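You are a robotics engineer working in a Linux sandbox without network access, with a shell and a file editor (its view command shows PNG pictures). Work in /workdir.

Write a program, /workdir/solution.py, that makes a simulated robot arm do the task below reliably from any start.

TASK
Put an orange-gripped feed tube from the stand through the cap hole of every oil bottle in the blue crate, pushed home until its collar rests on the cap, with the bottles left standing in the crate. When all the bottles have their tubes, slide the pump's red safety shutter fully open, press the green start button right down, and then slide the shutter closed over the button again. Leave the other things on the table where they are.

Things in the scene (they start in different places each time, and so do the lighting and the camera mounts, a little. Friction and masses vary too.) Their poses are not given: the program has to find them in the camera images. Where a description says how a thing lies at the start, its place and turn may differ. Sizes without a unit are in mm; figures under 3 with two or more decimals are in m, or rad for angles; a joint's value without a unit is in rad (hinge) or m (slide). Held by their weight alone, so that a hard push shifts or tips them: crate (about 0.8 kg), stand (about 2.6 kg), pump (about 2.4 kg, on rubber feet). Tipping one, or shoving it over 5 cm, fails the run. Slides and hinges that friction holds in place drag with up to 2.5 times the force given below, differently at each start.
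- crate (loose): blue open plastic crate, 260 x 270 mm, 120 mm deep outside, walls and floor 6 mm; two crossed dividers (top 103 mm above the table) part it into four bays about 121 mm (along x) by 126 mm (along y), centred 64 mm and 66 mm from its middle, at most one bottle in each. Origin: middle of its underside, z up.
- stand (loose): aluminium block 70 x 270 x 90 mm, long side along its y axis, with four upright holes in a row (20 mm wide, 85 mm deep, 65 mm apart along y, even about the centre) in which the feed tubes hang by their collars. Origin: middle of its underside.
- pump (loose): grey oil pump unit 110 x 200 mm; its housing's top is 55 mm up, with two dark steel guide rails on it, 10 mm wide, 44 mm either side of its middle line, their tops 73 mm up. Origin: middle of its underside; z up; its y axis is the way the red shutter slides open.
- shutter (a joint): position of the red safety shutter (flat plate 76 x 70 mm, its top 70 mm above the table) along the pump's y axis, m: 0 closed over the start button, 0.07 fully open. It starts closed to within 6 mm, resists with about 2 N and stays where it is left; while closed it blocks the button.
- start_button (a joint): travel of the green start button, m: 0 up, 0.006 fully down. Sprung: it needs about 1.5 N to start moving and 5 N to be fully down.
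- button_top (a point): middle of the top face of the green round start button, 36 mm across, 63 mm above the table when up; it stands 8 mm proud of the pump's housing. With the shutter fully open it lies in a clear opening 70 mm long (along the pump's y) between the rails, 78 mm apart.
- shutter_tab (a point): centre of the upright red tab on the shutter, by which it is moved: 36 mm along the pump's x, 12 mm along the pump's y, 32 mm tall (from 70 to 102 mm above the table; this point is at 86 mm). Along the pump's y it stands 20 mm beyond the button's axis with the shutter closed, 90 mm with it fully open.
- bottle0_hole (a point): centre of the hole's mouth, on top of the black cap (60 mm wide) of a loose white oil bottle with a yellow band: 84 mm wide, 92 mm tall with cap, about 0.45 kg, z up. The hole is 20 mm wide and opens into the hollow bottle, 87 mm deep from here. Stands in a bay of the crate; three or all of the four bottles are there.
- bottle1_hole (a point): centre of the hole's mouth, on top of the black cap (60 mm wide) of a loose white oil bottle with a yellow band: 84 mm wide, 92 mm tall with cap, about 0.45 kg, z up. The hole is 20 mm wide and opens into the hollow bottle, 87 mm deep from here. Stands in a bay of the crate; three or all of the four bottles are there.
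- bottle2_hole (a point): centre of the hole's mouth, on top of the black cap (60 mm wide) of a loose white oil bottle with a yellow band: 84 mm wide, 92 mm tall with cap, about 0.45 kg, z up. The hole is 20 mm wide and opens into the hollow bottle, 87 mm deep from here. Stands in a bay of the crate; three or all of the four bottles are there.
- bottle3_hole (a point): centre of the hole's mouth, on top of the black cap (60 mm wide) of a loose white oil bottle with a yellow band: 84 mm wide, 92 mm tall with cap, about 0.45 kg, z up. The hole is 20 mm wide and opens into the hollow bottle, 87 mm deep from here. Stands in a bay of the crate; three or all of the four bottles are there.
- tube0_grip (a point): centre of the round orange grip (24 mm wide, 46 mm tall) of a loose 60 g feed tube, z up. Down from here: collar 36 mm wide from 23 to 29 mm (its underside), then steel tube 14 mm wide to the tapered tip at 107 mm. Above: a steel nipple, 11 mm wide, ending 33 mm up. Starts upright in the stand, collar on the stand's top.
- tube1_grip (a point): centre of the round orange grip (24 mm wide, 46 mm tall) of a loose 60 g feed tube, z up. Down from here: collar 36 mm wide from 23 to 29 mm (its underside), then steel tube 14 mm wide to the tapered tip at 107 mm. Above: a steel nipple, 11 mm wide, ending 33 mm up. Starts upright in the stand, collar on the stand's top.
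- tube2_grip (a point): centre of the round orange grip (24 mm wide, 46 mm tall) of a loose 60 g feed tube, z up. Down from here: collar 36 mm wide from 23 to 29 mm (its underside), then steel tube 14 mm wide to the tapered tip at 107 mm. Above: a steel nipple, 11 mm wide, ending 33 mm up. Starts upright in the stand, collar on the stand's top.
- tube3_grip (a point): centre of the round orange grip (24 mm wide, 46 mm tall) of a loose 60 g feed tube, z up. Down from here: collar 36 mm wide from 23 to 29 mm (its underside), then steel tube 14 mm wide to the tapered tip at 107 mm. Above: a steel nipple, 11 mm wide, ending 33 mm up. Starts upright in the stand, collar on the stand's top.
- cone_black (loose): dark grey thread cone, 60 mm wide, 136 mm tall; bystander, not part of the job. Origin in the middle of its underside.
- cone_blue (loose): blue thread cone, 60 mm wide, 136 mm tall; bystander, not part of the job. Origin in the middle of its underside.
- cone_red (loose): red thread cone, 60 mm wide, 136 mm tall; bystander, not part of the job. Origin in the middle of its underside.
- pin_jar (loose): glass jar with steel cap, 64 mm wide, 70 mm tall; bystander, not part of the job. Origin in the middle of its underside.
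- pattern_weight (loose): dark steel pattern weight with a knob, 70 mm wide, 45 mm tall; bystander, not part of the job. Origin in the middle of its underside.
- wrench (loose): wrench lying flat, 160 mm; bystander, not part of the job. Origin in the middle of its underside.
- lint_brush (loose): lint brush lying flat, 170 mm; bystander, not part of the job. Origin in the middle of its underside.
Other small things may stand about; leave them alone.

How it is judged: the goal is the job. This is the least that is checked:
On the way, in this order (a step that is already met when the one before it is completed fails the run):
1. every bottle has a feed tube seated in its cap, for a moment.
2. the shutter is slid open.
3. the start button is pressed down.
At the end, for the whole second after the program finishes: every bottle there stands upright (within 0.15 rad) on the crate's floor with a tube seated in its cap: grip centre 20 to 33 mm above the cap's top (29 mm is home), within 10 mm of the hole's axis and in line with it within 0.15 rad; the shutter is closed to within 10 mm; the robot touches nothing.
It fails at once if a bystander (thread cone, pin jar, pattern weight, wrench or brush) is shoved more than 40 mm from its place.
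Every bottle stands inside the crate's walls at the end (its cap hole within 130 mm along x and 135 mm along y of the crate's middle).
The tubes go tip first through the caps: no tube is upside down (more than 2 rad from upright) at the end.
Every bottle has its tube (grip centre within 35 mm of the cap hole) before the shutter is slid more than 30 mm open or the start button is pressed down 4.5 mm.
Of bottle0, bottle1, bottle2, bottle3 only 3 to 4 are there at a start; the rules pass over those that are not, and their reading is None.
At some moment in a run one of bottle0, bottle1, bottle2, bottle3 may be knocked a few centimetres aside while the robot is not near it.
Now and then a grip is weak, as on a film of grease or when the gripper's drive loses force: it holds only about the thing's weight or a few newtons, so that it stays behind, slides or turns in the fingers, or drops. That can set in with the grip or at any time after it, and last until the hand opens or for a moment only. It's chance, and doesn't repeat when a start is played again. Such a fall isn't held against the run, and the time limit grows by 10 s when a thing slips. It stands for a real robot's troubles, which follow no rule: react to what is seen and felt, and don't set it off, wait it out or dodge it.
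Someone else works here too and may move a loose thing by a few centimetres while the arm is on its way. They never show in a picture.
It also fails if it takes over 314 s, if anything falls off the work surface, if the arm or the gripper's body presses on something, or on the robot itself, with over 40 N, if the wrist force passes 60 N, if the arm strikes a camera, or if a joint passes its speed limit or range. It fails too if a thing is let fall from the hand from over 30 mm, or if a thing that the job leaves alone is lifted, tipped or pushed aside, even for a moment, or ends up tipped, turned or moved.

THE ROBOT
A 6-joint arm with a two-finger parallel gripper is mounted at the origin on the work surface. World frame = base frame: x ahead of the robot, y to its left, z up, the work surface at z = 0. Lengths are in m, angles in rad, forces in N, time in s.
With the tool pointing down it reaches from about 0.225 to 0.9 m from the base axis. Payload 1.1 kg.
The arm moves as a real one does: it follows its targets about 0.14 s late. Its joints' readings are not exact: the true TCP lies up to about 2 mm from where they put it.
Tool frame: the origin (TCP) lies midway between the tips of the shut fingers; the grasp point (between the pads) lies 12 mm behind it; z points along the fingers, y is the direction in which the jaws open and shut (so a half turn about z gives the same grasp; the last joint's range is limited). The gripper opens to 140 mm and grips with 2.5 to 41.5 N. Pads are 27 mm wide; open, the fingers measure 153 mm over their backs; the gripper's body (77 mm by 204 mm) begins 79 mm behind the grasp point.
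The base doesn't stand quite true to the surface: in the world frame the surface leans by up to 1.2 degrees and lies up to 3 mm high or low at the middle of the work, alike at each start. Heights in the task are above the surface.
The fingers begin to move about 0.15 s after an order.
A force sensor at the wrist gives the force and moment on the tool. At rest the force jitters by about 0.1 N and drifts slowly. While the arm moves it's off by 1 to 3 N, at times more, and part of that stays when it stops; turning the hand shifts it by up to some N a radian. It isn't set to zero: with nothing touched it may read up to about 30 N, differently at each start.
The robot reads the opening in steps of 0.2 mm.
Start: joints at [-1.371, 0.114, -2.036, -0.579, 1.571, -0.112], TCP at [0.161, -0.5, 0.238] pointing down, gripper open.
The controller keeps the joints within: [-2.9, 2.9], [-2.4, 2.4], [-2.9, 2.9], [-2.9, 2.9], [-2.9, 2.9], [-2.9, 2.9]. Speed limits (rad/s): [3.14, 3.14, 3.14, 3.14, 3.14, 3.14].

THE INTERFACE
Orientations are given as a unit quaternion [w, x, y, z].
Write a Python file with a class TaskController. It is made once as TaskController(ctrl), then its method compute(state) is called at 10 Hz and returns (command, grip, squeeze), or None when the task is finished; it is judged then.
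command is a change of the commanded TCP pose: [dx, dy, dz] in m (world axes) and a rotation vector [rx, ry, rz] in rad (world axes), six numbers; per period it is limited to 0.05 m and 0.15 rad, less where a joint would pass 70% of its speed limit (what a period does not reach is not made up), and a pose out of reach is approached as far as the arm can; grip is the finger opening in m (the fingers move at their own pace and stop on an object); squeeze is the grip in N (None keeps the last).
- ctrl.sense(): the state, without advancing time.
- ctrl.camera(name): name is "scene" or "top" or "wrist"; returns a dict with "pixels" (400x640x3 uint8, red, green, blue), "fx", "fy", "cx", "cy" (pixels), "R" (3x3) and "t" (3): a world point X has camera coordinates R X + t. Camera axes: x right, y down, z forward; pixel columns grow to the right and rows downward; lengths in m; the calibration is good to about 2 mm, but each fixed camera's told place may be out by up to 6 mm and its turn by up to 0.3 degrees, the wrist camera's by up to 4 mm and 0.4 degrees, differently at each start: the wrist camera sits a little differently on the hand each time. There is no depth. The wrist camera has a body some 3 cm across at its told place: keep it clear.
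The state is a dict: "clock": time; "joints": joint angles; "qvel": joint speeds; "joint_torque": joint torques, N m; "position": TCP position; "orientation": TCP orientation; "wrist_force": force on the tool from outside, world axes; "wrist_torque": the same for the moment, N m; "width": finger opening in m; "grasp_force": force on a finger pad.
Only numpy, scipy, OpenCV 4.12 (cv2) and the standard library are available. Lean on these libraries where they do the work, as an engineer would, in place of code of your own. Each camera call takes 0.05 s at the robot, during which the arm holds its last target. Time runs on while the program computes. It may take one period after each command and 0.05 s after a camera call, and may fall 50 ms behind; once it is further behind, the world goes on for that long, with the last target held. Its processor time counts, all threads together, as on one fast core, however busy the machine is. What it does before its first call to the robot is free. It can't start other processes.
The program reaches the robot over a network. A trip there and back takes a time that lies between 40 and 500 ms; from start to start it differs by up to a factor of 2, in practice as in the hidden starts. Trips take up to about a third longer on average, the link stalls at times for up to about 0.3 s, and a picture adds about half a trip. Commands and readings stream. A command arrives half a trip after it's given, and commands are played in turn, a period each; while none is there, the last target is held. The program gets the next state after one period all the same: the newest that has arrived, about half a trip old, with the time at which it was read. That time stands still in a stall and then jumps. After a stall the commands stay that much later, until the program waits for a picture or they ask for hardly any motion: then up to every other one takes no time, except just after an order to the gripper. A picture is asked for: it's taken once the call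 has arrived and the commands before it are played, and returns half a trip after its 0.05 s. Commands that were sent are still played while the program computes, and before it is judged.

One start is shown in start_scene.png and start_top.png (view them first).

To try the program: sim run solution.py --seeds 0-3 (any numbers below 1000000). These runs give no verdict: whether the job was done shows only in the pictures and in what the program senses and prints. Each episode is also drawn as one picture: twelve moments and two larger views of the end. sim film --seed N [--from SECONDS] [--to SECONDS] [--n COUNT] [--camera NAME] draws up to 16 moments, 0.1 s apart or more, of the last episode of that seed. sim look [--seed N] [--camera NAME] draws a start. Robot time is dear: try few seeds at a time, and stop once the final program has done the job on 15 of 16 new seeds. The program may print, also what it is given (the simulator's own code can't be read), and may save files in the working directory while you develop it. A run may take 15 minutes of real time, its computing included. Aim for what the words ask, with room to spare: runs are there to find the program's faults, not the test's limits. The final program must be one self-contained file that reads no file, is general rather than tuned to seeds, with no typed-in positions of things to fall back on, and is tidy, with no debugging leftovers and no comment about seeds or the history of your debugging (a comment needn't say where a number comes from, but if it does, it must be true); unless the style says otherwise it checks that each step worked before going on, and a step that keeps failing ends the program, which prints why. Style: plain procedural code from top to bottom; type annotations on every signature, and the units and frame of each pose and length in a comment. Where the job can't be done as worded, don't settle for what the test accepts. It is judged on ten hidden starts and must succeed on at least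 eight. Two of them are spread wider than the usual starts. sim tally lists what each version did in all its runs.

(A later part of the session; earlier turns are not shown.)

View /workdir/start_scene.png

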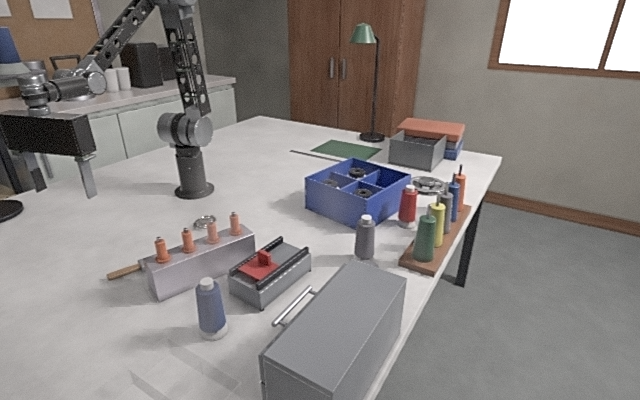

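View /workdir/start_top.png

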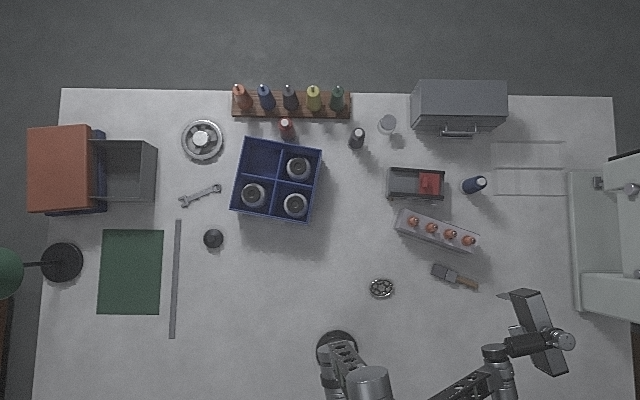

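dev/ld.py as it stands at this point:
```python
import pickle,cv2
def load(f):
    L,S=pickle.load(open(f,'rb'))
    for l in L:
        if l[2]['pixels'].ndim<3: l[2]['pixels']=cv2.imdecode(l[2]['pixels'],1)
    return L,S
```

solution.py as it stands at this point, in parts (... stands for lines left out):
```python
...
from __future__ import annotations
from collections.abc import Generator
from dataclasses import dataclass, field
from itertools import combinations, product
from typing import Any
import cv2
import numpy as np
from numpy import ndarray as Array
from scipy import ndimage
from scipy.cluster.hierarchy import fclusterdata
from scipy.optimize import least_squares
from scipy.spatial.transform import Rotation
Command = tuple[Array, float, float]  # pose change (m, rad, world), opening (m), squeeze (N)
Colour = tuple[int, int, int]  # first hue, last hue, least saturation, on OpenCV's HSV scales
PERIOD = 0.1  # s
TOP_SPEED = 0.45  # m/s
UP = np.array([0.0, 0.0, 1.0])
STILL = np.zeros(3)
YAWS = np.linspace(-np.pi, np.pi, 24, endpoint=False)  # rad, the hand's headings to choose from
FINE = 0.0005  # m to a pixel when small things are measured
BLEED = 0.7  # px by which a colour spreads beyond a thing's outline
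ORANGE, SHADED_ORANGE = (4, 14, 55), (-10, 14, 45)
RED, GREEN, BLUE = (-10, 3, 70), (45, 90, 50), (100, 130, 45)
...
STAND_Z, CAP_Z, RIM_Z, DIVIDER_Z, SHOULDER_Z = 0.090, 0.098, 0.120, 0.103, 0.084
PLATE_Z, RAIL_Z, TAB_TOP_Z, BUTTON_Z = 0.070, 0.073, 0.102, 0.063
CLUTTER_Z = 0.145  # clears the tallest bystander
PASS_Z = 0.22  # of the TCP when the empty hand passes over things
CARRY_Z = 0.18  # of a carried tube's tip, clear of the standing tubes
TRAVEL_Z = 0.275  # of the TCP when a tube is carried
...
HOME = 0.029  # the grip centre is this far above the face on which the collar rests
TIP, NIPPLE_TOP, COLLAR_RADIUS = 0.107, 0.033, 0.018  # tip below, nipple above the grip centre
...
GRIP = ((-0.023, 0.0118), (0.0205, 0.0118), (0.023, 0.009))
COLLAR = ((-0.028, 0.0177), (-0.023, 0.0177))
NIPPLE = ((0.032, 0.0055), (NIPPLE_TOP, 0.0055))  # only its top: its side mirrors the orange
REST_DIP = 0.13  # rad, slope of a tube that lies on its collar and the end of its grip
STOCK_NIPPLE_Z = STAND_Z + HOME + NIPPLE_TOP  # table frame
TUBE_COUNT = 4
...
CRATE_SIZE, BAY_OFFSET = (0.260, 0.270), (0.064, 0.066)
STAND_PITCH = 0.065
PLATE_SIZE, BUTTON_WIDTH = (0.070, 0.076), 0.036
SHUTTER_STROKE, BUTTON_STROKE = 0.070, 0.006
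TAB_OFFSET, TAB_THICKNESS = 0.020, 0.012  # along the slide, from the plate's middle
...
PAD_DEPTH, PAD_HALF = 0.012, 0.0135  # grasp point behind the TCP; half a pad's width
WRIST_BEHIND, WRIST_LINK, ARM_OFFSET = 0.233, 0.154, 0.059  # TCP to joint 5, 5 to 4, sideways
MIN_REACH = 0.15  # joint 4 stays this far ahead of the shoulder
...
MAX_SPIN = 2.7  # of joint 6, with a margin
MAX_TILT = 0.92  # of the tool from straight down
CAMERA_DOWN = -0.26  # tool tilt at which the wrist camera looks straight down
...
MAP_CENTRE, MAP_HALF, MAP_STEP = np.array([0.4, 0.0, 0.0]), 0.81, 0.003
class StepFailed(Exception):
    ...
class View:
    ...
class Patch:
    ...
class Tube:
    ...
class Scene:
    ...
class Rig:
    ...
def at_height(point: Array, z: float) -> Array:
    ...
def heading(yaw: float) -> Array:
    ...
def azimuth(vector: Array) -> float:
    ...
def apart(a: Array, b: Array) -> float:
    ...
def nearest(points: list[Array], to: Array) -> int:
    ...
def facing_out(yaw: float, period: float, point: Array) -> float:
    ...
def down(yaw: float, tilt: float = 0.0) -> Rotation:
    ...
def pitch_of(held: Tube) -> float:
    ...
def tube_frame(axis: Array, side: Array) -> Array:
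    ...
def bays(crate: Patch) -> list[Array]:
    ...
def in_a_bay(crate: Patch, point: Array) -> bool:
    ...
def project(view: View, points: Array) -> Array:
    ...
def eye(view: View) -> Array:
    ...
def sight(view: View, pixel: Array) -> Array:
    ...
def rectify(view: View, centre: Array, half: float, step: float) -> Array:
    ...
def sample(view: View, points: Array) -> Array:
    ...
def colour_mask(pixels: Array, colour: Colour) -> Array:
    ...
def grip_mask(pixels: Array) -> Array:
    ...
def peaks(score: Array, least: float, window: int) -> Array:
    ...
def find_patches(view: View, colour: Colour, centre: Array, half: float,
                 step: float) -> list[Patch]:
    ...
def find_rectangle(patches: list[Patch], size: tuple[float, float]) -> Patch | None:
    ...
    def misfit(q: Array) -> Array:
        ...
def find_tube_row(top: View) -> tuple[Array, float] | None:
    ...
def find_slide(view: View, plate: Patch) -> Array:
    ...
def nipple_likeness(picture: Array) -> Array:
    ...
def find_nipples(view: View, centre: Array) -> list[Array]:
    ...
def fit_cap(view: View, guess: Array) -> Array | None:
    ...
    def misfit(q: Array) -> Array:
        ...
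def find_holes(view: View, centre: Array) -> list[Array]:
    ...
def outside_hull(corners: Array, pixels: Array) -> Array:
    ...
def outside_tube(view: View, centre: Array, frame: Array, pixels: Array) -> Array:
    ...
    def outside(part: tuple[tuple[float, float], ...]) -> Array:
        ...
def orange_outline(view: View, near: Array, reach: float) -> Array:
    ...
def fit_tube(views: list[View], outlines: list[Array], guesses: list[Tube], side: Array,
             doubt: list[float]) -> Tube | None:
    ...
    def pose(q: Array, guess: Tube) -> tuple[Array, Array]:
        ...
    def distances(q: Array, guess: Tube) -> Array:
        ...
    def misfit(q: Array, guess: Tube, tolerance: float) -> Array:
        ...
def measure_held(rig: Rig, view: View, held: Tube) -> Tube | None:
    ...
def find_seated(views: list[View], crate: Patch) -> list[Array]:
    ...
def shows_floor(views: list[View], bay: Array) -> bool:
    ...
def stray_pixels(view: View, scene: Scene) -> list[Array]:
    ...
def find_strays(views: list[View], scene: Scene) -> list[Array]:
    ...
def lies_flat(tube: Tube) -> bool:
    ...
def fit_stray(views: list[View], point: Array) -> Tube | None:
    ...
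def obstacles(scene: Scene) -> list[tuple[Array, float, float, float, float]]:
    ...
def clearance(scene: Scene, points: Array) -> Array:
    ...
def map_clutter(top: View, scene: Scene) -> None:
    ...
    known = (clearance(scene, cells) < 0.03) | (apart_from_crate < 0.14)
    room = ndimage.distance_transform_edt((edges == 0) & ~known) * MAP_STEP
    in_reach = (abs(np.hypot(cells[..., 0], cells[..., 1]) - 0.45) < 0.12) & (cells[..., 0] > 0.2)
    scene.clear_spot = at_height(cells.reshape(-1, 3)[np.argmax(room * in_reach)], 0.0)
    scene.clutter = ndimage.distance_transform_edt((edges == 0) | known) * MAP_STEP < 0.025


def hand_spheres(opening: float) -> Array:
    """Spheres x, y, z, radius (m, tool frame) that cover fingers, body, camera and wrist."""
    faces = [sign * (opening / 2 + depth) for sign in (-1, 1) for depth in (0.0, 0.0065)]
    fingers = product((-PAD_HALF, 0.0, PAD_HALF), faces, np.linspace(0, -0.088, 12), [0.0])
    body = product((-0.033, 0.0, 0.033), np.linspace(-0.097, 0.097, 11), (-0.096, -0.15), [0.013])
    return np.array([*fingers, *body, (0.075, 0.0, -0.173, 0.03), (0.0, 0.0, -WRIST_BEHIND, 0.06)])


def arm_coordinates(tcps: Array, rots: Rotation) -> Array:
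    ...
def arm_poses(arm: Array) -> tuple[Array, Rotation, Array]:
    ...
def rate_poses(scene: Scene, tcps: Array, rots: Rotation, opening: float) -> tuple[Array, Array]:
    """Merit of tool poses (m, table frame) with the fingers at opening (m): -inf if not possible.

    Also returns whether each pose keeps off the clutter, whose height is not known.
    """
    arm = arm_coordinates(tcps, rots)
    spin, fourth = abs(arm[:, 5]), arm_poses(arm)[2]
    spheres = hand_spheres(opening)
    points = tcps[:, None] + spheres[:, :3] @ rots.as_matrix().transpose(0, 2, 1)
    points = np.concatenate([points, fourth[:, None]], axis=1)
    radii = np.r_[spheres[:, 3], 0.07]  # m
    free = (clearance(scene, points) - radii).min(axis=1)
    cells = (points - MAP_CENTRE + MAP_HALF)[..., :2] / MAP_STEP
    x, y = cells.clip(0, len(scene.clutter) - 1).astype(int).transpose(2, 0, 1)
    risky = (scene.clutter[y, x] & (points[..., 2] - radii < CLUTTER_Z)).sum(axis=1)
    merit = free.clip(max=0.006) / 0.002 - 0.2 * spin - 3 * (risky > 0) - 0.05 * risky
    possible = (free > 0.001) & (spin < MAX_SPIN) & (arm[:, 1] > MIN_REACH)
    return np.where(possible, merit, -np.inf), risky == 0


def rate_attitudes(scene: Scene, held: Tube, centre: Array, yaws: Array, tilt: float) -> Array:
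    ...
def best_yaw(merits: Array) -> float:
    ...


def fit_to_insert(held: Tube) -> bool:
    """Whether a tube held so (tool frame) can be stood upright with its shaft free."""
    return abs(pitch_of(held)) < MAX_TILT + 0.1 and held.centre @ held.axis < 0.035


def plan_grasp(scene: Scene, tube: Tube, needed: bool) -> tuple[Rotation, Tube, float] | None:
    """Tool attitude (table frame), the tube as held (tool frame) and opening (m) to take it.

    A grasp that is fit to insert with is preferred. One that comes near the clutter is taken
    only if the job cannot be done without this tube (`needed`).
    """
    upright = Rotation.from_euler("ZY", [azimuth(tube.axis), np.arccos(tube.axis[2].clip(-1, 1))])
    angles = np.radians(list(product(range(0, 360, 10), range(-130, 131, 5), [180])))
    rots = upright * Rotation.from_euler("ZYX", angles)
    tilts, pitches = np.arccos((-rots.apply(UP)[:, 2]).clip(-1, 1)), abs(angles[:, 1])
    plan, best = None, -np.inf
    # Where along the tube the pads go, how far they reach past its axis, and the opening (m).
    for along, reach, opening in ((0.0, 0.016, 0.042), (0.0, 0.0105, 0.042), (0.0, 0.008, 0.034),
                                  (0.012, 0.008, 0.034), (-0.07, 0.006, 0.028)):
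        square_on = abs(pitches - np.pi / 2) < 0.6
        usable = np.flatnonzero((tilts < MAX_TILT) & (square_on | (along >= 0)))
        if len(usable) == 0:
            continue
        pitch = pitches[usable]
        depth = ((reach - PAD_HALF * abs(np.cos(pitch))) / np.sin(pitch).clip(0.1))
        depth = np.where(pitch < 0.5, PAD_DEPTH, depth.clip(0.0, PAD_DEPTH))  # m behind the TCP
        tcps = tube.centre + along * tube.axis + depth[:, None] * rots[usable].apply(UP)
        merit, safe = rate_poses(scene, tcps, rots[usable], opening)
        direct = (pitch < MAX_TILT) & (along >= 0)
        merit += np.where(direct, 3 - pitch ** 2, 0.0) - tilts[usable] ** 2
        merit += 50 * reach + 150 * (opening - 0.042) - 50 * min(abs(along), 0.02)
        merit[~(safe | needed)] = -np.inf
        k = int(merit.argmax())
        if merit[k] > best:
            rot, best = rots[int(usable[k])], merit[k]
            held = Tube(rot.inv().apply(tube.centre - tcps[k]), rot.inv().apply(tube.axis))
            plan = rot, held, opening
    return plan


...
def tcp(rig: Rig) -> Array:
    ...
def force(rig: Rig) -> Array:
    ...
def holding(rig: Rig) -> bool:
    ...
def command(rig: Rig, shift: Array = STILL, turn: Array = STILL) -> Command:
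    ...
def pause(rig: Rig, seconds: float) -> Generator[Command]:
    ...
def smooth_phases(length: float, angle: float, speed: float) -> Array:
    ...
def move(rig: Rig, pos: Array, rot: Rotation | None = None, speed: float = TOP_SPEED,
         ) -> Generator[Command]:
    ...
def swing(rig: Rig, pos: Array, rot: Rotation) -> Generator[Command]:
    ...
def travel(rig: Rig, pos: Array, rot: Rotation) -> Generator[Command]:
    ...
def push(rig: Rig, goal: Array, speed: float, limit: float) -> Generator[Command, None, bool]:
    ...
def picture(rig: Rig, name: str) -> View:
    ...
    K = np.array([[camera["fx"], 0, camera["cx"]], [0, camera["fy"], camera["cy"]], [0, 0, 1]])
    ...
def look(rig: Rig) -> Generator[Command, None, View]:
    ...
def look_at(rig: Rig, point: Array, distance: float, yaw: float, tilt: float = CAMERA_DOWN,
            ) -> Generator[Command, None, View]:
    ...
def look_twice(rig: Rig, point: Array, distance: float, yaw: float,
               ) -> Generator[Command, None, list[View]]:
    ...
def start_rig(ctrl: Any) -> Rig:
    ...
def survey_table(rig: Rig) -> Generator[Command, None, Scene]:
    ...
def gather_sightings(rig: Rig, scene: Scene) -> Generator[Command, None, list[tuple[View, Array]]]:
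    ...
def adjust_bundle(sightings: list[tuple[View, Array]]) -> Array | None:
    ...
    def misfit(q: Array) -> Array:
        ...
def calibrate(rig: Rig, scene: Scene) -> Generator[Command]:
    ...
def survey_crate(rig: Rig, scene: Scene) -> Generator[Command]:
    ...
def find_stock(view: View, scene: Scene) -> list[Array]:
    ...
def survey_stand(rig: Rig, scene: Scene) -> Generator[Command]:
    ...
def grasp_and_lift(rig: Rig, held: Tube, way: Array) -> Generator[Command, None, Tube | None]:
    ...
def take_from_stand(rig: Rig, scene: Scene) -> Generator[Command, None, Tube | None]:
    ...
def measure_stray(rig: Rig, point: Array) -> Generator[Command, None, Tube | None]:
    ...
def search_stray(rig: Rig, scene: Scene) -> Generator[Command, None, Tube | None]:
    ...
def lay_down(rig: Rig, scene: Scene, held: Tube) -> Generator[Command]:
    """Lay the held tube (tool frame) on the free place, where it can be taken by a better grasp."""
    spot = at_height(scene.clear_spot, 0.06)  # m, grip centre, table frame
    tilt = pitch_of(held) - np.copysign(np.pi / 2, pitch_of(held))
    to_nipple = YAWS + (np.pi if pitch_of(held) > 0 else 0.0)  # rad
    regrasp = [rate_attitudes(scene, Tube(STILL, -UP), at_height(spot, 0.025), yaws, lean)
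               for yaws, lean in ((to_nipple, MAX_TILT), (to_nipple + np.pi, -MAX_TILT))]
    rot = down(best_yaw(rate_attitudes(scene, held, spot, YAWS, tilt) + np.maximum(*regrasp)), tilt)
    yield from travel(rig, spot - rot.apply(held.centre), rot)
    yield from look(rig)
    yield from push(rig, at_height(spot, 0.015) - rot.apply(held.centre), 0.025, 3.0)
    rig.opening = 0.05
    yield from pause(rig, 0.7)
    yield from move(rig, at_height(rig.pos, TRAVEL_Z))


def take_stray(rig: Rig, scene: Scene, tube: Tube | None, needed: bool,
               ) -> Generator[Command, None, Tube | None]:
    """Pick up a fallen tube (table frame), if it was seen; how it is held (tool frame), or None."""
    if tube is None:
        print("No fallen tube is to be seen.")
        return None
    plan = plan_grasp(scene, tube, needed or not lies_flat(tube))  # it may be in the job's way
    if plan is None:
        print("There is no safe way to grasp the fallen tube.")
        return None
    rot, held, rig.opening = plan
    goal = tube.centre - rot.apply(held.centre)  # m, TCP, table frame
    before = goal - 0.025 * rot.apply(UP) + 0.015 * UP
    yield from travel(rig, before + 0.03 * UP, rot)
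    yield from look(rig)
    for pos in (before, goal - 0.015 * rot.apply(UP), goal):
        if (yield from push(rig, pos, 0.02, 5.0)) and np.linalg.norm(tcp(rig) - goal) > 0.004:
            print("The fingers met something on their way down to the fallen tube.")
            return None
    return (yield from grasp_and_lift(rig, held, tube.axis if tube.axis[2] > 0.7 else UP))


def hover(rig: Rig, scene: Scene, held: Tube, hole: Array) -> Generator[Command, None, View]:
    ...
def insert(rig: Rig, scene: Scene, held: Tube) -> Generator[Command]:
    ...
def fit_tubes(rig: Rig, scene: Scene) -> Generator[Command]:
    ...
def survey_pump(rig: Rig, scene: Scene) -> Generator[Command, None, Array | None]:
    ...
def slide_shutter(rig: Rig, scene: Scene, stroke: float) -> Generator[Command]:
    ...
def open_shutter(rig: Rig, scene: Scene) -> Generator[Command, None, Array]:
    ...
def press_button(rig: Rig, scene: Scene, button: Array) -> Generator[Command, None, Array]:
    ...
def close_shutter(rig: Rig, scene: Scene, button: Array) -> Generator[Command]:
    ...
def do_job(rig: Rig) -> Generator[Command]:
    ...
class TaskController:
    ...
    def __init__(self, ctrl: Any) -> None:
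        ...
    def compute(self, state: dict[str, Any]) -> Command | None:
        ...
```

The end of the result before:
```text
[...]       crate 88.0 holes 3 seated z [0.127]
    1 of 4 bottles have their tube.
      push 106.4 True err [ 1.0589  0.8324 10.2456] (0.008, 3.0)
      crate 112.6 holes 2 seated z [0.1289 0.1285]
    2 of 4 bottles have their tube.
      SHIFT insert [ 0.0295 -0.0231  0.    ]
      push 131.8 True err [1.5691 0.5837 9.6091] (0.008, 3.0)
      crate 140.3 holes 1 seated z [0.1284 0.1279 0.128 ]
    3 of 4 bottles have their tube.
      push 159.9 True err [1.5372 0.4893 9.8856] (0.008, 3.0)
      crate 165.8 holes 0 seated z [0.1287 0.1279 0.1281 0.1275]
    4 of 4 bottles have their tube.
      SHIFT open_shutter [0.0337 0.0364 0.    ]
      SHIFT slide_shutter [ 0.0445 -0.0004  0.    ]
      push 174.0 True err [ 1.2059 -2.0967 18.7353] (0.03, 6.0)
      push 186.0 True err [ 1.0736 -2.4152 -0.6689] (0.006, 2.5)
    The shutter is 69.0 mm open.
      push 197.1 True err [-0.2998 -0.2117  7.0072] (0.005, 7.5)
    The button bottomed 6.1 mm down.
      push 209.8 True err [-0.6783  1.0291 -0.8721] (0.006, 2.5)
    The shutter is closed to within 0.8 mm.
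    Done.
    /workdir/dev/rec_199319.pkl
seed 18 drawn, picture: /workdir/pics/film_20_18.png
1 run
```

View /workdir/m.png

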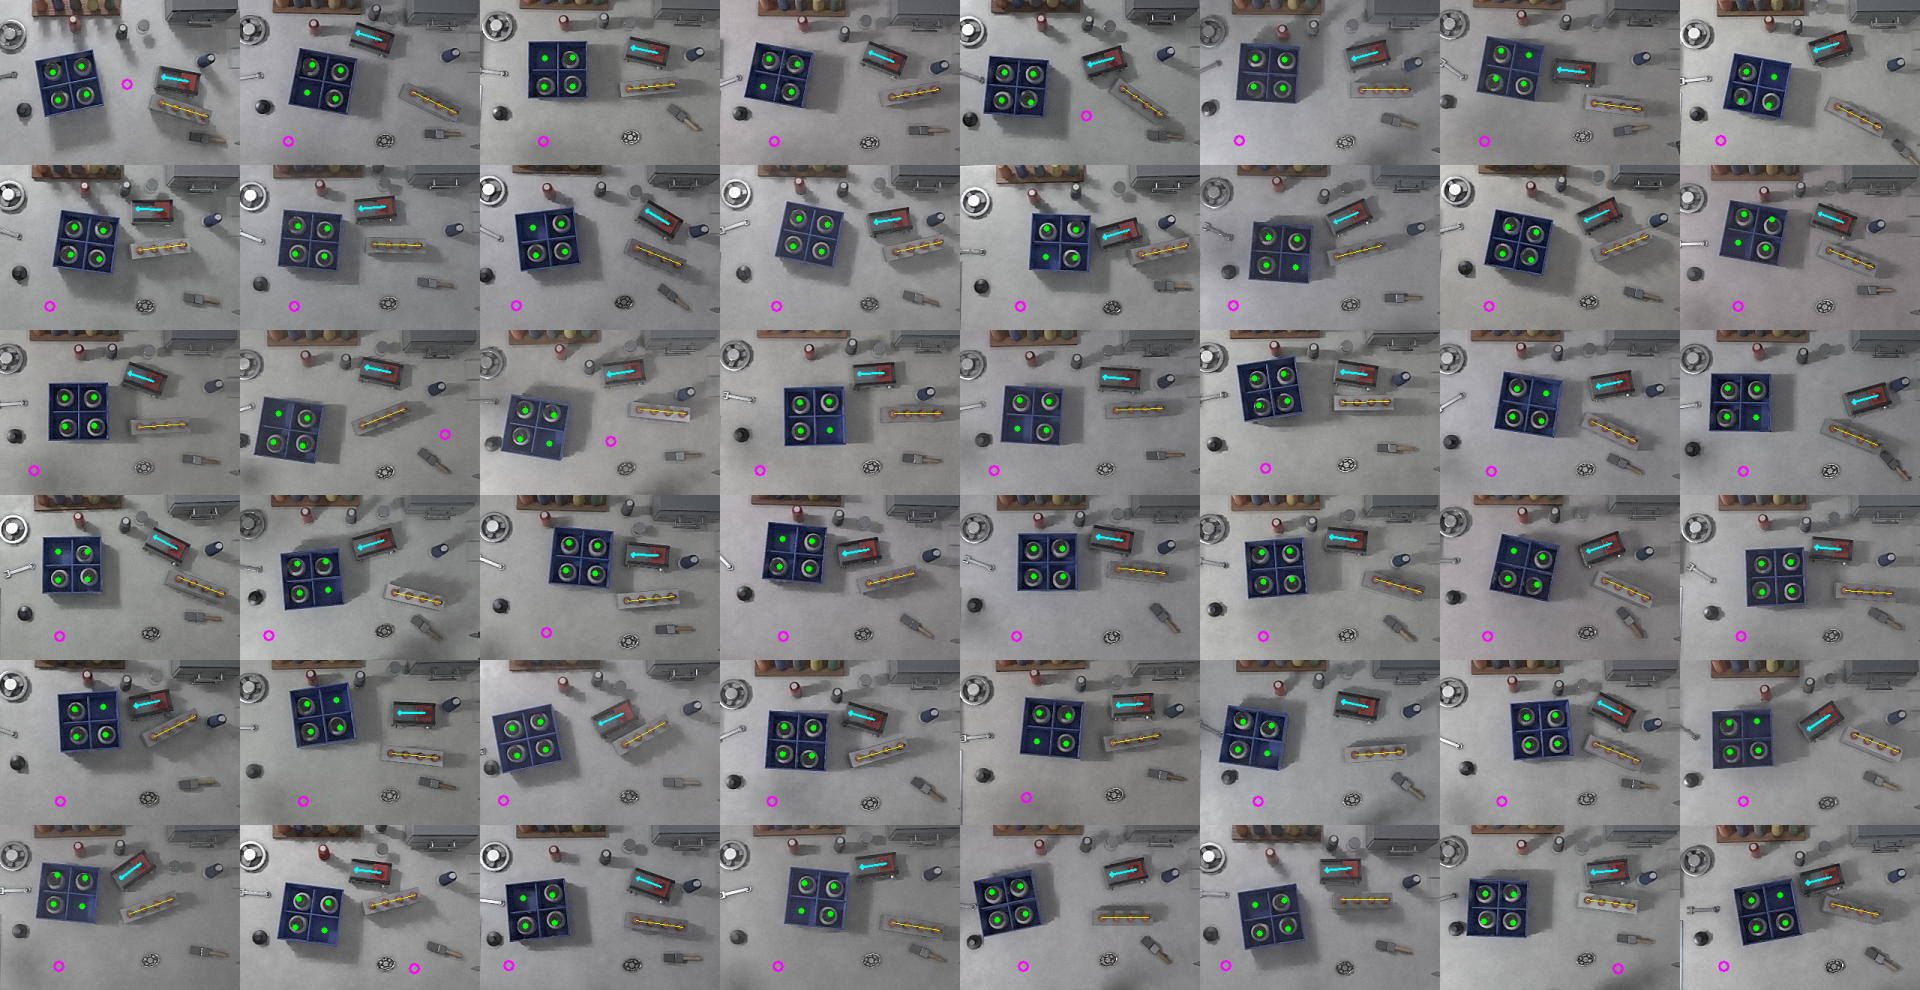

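```bash
cd /workdir; python3 - <<'E'
s=open('solution.py').read()
def rep(a,b):
    global s
    assert s.count(a)==1,(s.count(a),a)
    s=s.replace(a,b)
rep('''    cells = (points - MAP_CENTRE + MAP_HALF)[..., :2] / MAP_STEP
    x, y = cells.clip(0, len(scene.clutter) - 1).astype(int).transpose(2, 0, 1)
    risky = (scene.clutter[y, x] & (''','''    risky = (over_clutter(scene, points) & (''')
rep('''def hand_spheres(''','''def over_clutter(scene: Scene, points: Array) -> Array:
    """Whether points (m, table frame) are above or close by the clutter."""
    cells = ((points - MAP_CENTRE + MAP_HALF) / MAP_STEP).clip(0, len(scene.clutter) - 1)
    return scene.clutter[cells[..., 1].astype(int), cells[..., 0].astype(int)]


def hand_spheres(''')
rep('''    rot = down(best_yaw(rate_attitudes(scene, held, spot, YAWS, tilt) + np.maximum(*regrasp)), tilt)
''','''    tips = np.array([spot - TIP * heading(yaw) for yaw in to_nipple])  # m, table frame
    crowded = over_clutter(scene, tips) | (clearance(scene, tips) < 0.02)
    merits = rate_attitudes(scene, held, spot, YAWS, tilt) + np.maximum(*regrasp) - 10 * crowded
    rot = down(best_yaw(merits), tilt)
''')
open('solution.py','w').write(s)
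E
(sed 's/range(-130, 131, 5)/range(0, 131, 5)/' solution.py; cat dev/rec.py dev/inj.py; echo "NDROP=3;FRAC=[(.55,.9),(.55,.9),(.2,.9)]") > dev/d.py; sim run dev/d.py --seeds 6; (cat solution.py dev/rec.py dev/inj.py; echo "NDROP=3;FRAC=[(.5,.9),(.5,.9),(.5,.9)]") > dev/d.py; sim run dev/d.py --seeds 1
```

```text
seed 6: ran (187.82 s, 8.39 s of it while the program computed)
  peaks (forces smoothed over 0.04 s; joint_speed as a share of its limit): {'wrist_N': 8.32, 'joint_speed': 0.38}; upsets: ['bottle0 knocked at 18.4 s']
  printed:
      cal [ 1.2533 -1.0357 -3.0181 -3.5492 -2.5034 -2.4285] [-4.1299 -4.6599  0.    ] [-0.     -0.     -4.2563] 24.9
      crate 28.2 holes 4 seated z []
    0 of 4 bottles have their tube.
      INJECT drop 39.7667 [0.5677 0.0834 0.2746]
    The tube was lost on the way to the bottle.
      crate 45.5 holes 4 seated z []
    0 of 4 bottles have their tube.
      stray 59.1 [0.5602 0.1672 0.0944] Tube(centre=array([0.562 , 0.1745, 0.0879]), axis=array([0.0961, 0.6826, 0.7245])) 2.58
      plan None 0.24
    There is no safe way to grasp the fallen tube.
      crate 64.5 holes 4 seated z []
    0 of 4 bottles have their tube.
      INJECT drop 76.55 [0.5761 0.0957 0.2748]
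    The tube was lost on the way to the bottle.
      crate 82.1 holes 4 seated z []
    0 of 4 bottles have their tube.
      INJECT drop 93.4667 [0.581  0.1383 0.2748]
    The tube was lost on the way to the bottle.
      crate 99.0 holes 4 seated z []
    0 of 4 bottles have their tube.
      push 118.5 True err [0.9043 0.9171 9.2781] (0.008, 3.0)
      crate 124.6 holes 3 seated z [0.1266]
    1 of 4 bottles have their tube.
      stray 138.2 [0.5609 0.1685 0.0933] Tube(centre=array([0.5621, 0.1747, 0.0876]), axis=array([0.091 , 0.6901, 0.718 ])) 2.84
      plan None 0.24
    There is no safe way to grasp the fallen tube.
      crate 144.0 holes 2 seated z [0.1263]
    1 of 4 bottles have their tube.
      stray 157.9 [0.5612 0.1692 0.092 ] Tube(centre=array([0.5625, 0.1748, 0.0874]), axis=array([0.0704, 0.6792, 0.7306])) 2.97
      plan None 0.24
    There is no safe way to grasp the fallen tube.
      crate 163.4 holes 2 seated z [0.1264]
    1 of 4 bottles have their tube.
      stray 177.2 [0.5606 0.1678 0.0948] Tube(centre=array([0.5621, 0.1747, 0.0876]), axis=array([0.0951, 0.6845, 0.7228])) 2.78
      plan None 0.24
    There is no safe way to grasp the fallen tube.
      crate 182.8 holes 2 seated z [0.1264]
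    1 of 4 bottles have their tube.
    Stopped: a fallen tube that is needed cannot be picked up.
    /workdir/dev/rec_204347.pkl
seed 6 drawn, picture: /workdir/pics/film_21_6.png
1 run
seed 1: ran (228.18 s, 11.21 s of it while the program computed)
  peaks (forces smoothed over 0.04 s; joint_speed as a share of its limit): {'wrist_N': 12.33, 'joint_speed': 0.38}; upsets: ['bottle2 knocked at 37.3 s']
  printed:
      cal [-2.6896  0.5866 -0.3898 -0.3071 -1.7823 -2.8666] [-2.6684  0.968   0.    ] [-0.     -0.     -2.1484] 24.6
      crate 28.2 holes 4 seated z []
    0 of 4 bottles have their tube.
      INJECT drop 39.5667 [0.493  0.0894 0.2746]
    The tube was lost on the way to the bottle.
      crate 45.0 holes 4 seated z []
    0 of 4 bottles have their tube.
      stray 58.1 [0.4825 0.1453 0.1033] Tube(centre=array([0.4828, 0.1527, 0.1006]), axis=array([-0.0977,  0.4302,  0.8974])) 2.93
      plan (array([ 0.0123, -0.4479, -0.894 ]), array([ 0.001,  0.   , -0.   ]), 0.09, 0.034) 0.73
      push 77.2 True err [1.4638 0.2603 9.4896] (0.008, 3.0)
      crate 83.2 holes 3 seated z [0.1274]
    1 of 4 bottles have their tube.
      INJECT drop 94.8083 [0.4074 0.117  0.2747]
    The tube was lost on the way to the bottle.
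      crate 99.6 holes 3 seated z [0.1284]
    1 of 4 bottles have their tube.
      stray 112.8 [0.3843 0.2481 0.0774] Tube(centre=array([0.3813, 0.2505, 0.0864]), axis=array([-0.1644,  0.978 , -0.1286])) 2.45
      plan None 0.22
    There is no safe way to grasp the fallen tube.
      crate 118.0 holes 3 seated z [0.1278]
    1 of 4 bottles have their tube.
      INJECT drop 129.5083 [0.4176 0.1711 0.2748]
      crate 134.2 holes 2 seated z [0.1292]
    The tube was lost on the way to the bottle.
      crate 137.7 holes 2 seated z [0.1285]
    1 of 4 bottles have their tube.
      crate 154.5 holes 2 seated z [0.129]
      push 162.0 True err [ 1.4965 -0.1849  8.83  ] (0.008, 3.0)
      crate 167.2 holes 1 seated z [0.1282 0.1275]
    2 of 4 bottles have their tube.
      stray 180.6 [0.3843 0.249  0.0761] Tube(centre=array([0.3811, 0.251 , 0.0847]), axis=array([-0.1529,  0.9463, -0.2847])) 2.81
      plan None 0.27
    There is no safe way to grasp the fallen tube.
      crate 186.1 holes 1 seated z [0.1279 0.1284]
    2 of 4 bottles have their tube.
      stray 199.2 [0.3843 0.2485 0.0771] Tube(centre=array([0.3813, 0.2509, 0.0847]), axis=array([-0.1609,  0.9468, -0.2787])) 2.19
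      plan None 0.21
    There is no safe way to grasp the fallen tube.
      crate 204.6 holes 1 seated z [0.1281 0.1283]
    2 of 4 bottles have their tube.
      stray 217.9 [0.3843 0.2486 0.0768] Tube(centre=array([0.381 , 0.2511, 0.0846]), axis=array([-0.1546,  0.9431, -0.2944])) 2.19
      plan None 0.2
    There is no safe way to grasp the fallen tube.
      crate 223.2 holes 1 seated z [0.1279 0.1285]
    2 of 4 bottles have their tube.
    Stopped: a fallen tube that is needed cannot be picked up.
    /workdir/dev/rec_209170.pkl
seed 1 drawn, picture: /workdir/pics/film_22_1.png
1 run
```

```bash
cd /workdir; python3 - <<'E'
import sys;sys.path.insert(0,'dev')
from ld import load
import cv2,numpy as np
I=[]
for f,ts in ((204347,(45.5,82.1,144)),(209170,(45,99.6,167.2))):
    L,S=load(f'dev/rec_{f}.pkl')
    for t in ts: I.append(cv2.resize(min(L,key=lambda l:abs(l[1]-t))[2]['pixels'][30:330,200:520,::-1],None,fx=2,fy=2))
cv2.imwrite('m.png',np.vstack([np.hstack(I[:3]),np.hstack(I[3:])]))
E
```

View /workdir/m.png

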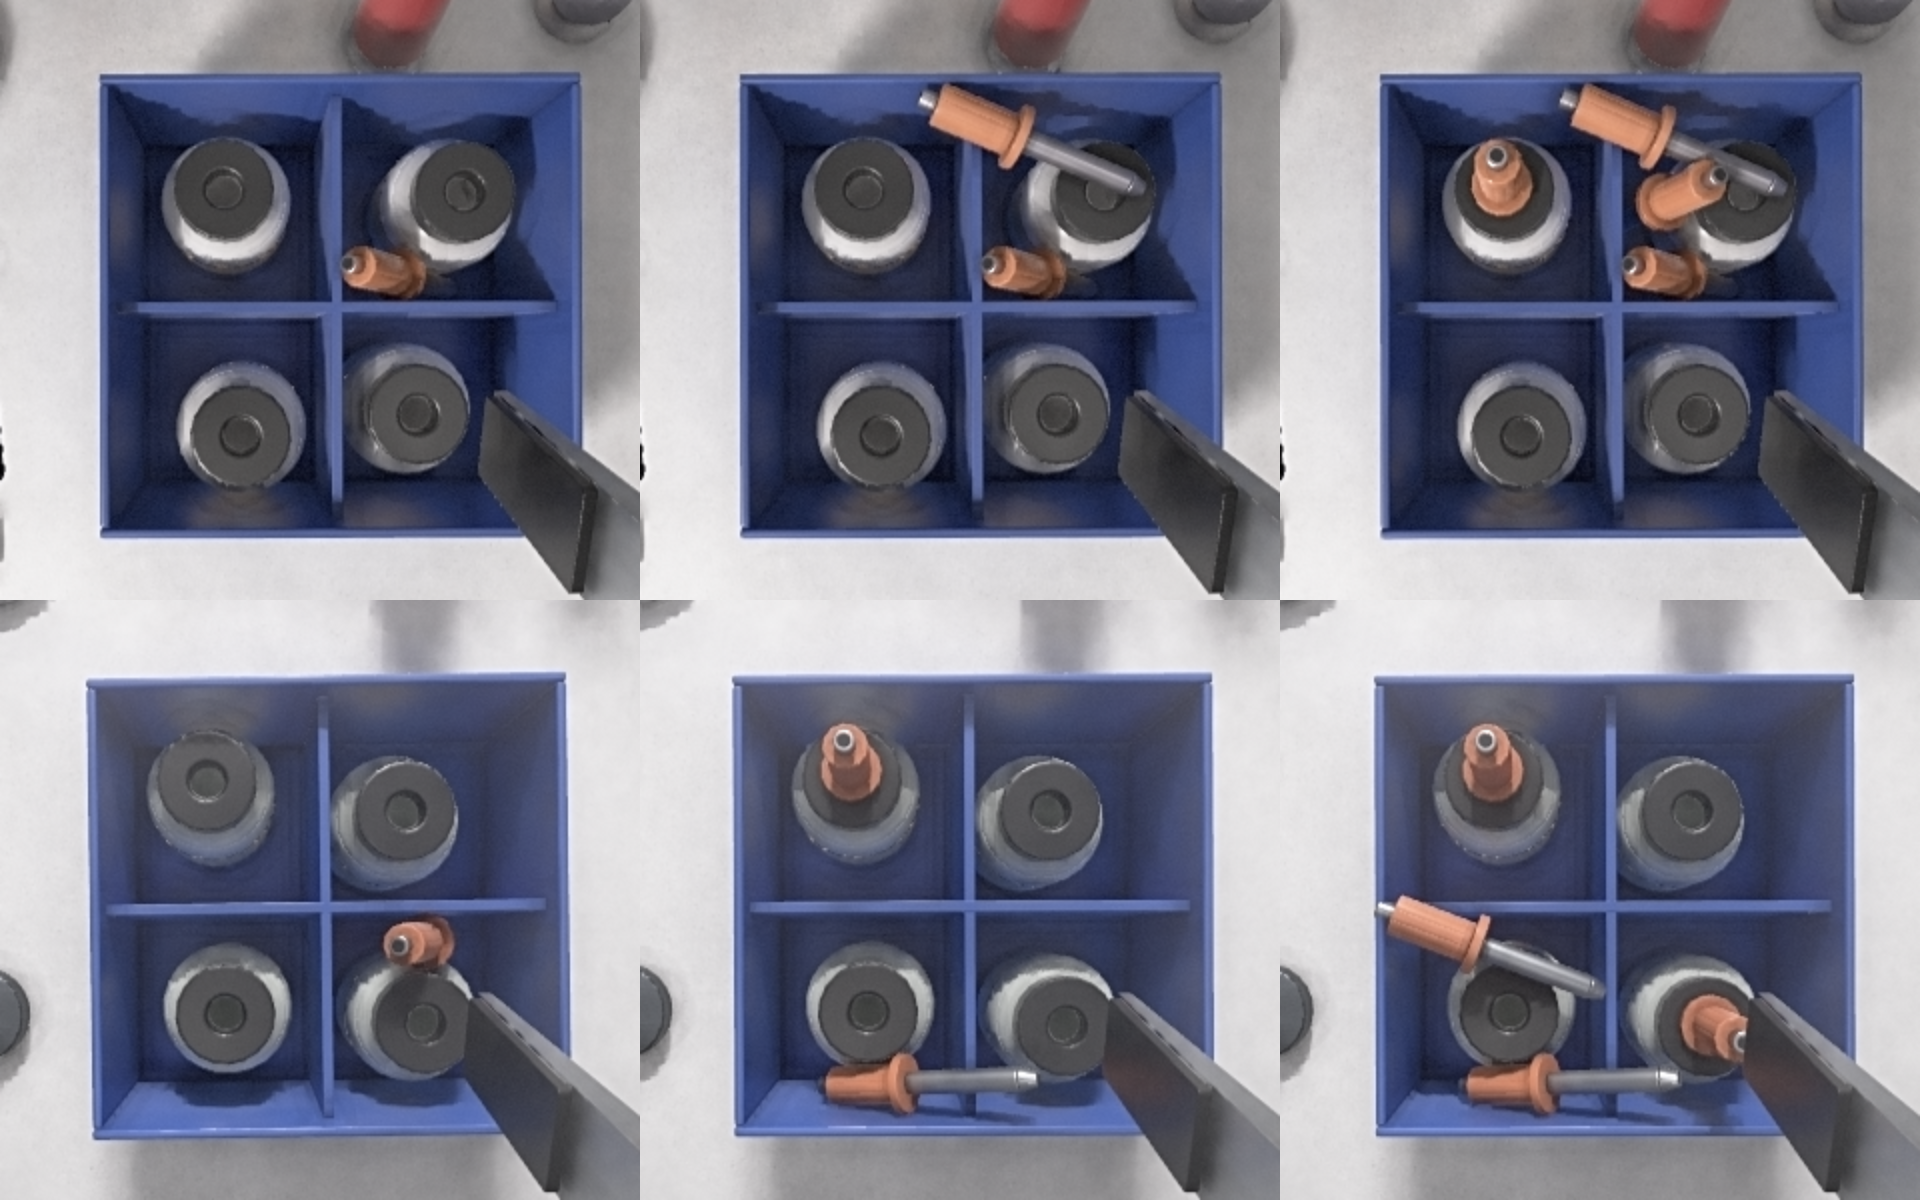

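```bash
cd /workdir; cat > dev/a16.py <<'E'
import sys;sys.path.insert(0,'/workdir')
from solution import *
import solution as so,types,time
from ld import load
np.set_printoptions(precision=3,suppress=True,linewidth=200)
src=open('solution.py').read();a=src.index('def plan_grasp');b=src.index('# -----',a);body=src[a:b]
i=body.index('in ((0.0, 0.016');j=body.index('):',i+80)
for f,t,c,ax in ((204347,45.5,[.562,.1745,.0879],[.0961,.6826,.7245]),(209170,99.6,[.3811,.251,.0847],[-.153,.946,-.285]),(181812,136.6,[.5835,.0099,.0162],[.826,.548,-.13]),(185929,68.3,[.5333,-.1506,.0178],[.4643,-.8762,-.13])):
    L,S=load(f'dev/rec_{f}.pkl');V=lambda i:View(*[L[i][2][k] for k in('pixels','K','R','t')])
    so.picture=lambda r,n:V(0)
    try: next(survey_table(None))
    except StopIteration as e: sc=e.value
    k=int(np.argmin([abs(l[1]-t) for l in L]))
    def lt(*a): return [V(k-1),V(k)];yield
    so.look_twice=lt;list(survey_crate(None,sc));print(f)
    for o in ((0,.008,.034),(.012,.008,.034),(.012,.004,.03),(.018,.006,.03),(.028,.005,.02),(-.05,.006,.024),(-.07,.006,.028),(-.07,.005,.022),(-.09,.005,.022)):
        g=dict(vars(so));exec(body[:i]+f'in ({o},'+body[j:],g);p=g['plan_grasp'](sc,Tube(np.array(c),np.array(ax)),True)
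        print('  ',o,p and (p[0].apply(UP),round(pitch_of(p[1]),2)))
E
python3 dev/a16.py
```

```text
204347
   (0, 0.008, 0.034) None
   (0.012, 0.008, 0.034) None
   (0.012, 0.004, 0.03) None
   (0.018, 0.006, 0.03) None
   (0.028, 0.005, 0.02) (array([ 0.003,  0.025, -1.   ]), -0.79)
   (-0.05, 0.006, 0.024) None
   (-0.07, 0.006, 0.028) None
   (-0.07, 0.005, 0.022) None
   (-0.09, 0.005, 0.022) None
209170
   (0, 0.008, 0.034) None
   (0.012, 0.008, 0.034) None
   (0.012, 0.004, 0.03) None
   (0.018, 0.006, 0.03) None
   (0.028, 0.005, 0.02) None
   (-0.05, 0.006, 0.024) None
   (-0.07, 0.006, 0.028) None
   (-0.07, 0.005, 0.022) (array([-0.616,  0.025, -0.787]), -1.92)
   (-0.09, 0.005, 0.022) (array([-0.616,  0.025, -0.787]), -1.92)
181812
   (0, 0.008, 0.034) None
   (0.012, 0.008, 0.034) None
   (0.012, 0.004, 0.03) None
   (0.018, 0.006, 0.03) None
   (0.028, 0.005, 0.02) None
   (-0.05, 0.006, 0.024) None
   (-0.07, 0.006, 0.028) None
   (-0.07, 0.005, 0.022) None
   (-0.09, 0.005, 0.022) None
185929
   (0, 0.008, 0.034) (array([ 0.021, -0.039, -0.999]), -1.75)
   (0.012, 0.008, 0.034) (array([ 0.021, -0.039, -0.999]), -1.75)
   (0.012, 0.004, 0.03) (array([ 0.021, -0.039, -0.999]), -1.75)
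   (0.018, 0.006, 0.03) (array([ 0.021, -0.039, -0.999]), -1.75)
   (0.028, 0.005, 0.02) (array([ 0.021, -0.039, -0.999]), -1.75)
   (-0.05, 0.006, 0.024) (array([-0.02 ,  0.038, -0.999]), -1.66)
   (-0.07, 0.006, 0.028) (array([-0.13 , -0.418, -0.899]), -2.01)
   (-0.07, 0.005, 0.022) (array([-0.179, -0.349, -0.92 ]), -1.92)
   (-0.09, 0.005, 0.022) (array([-0.227, -0.277, -0.934]), -1.83)
```

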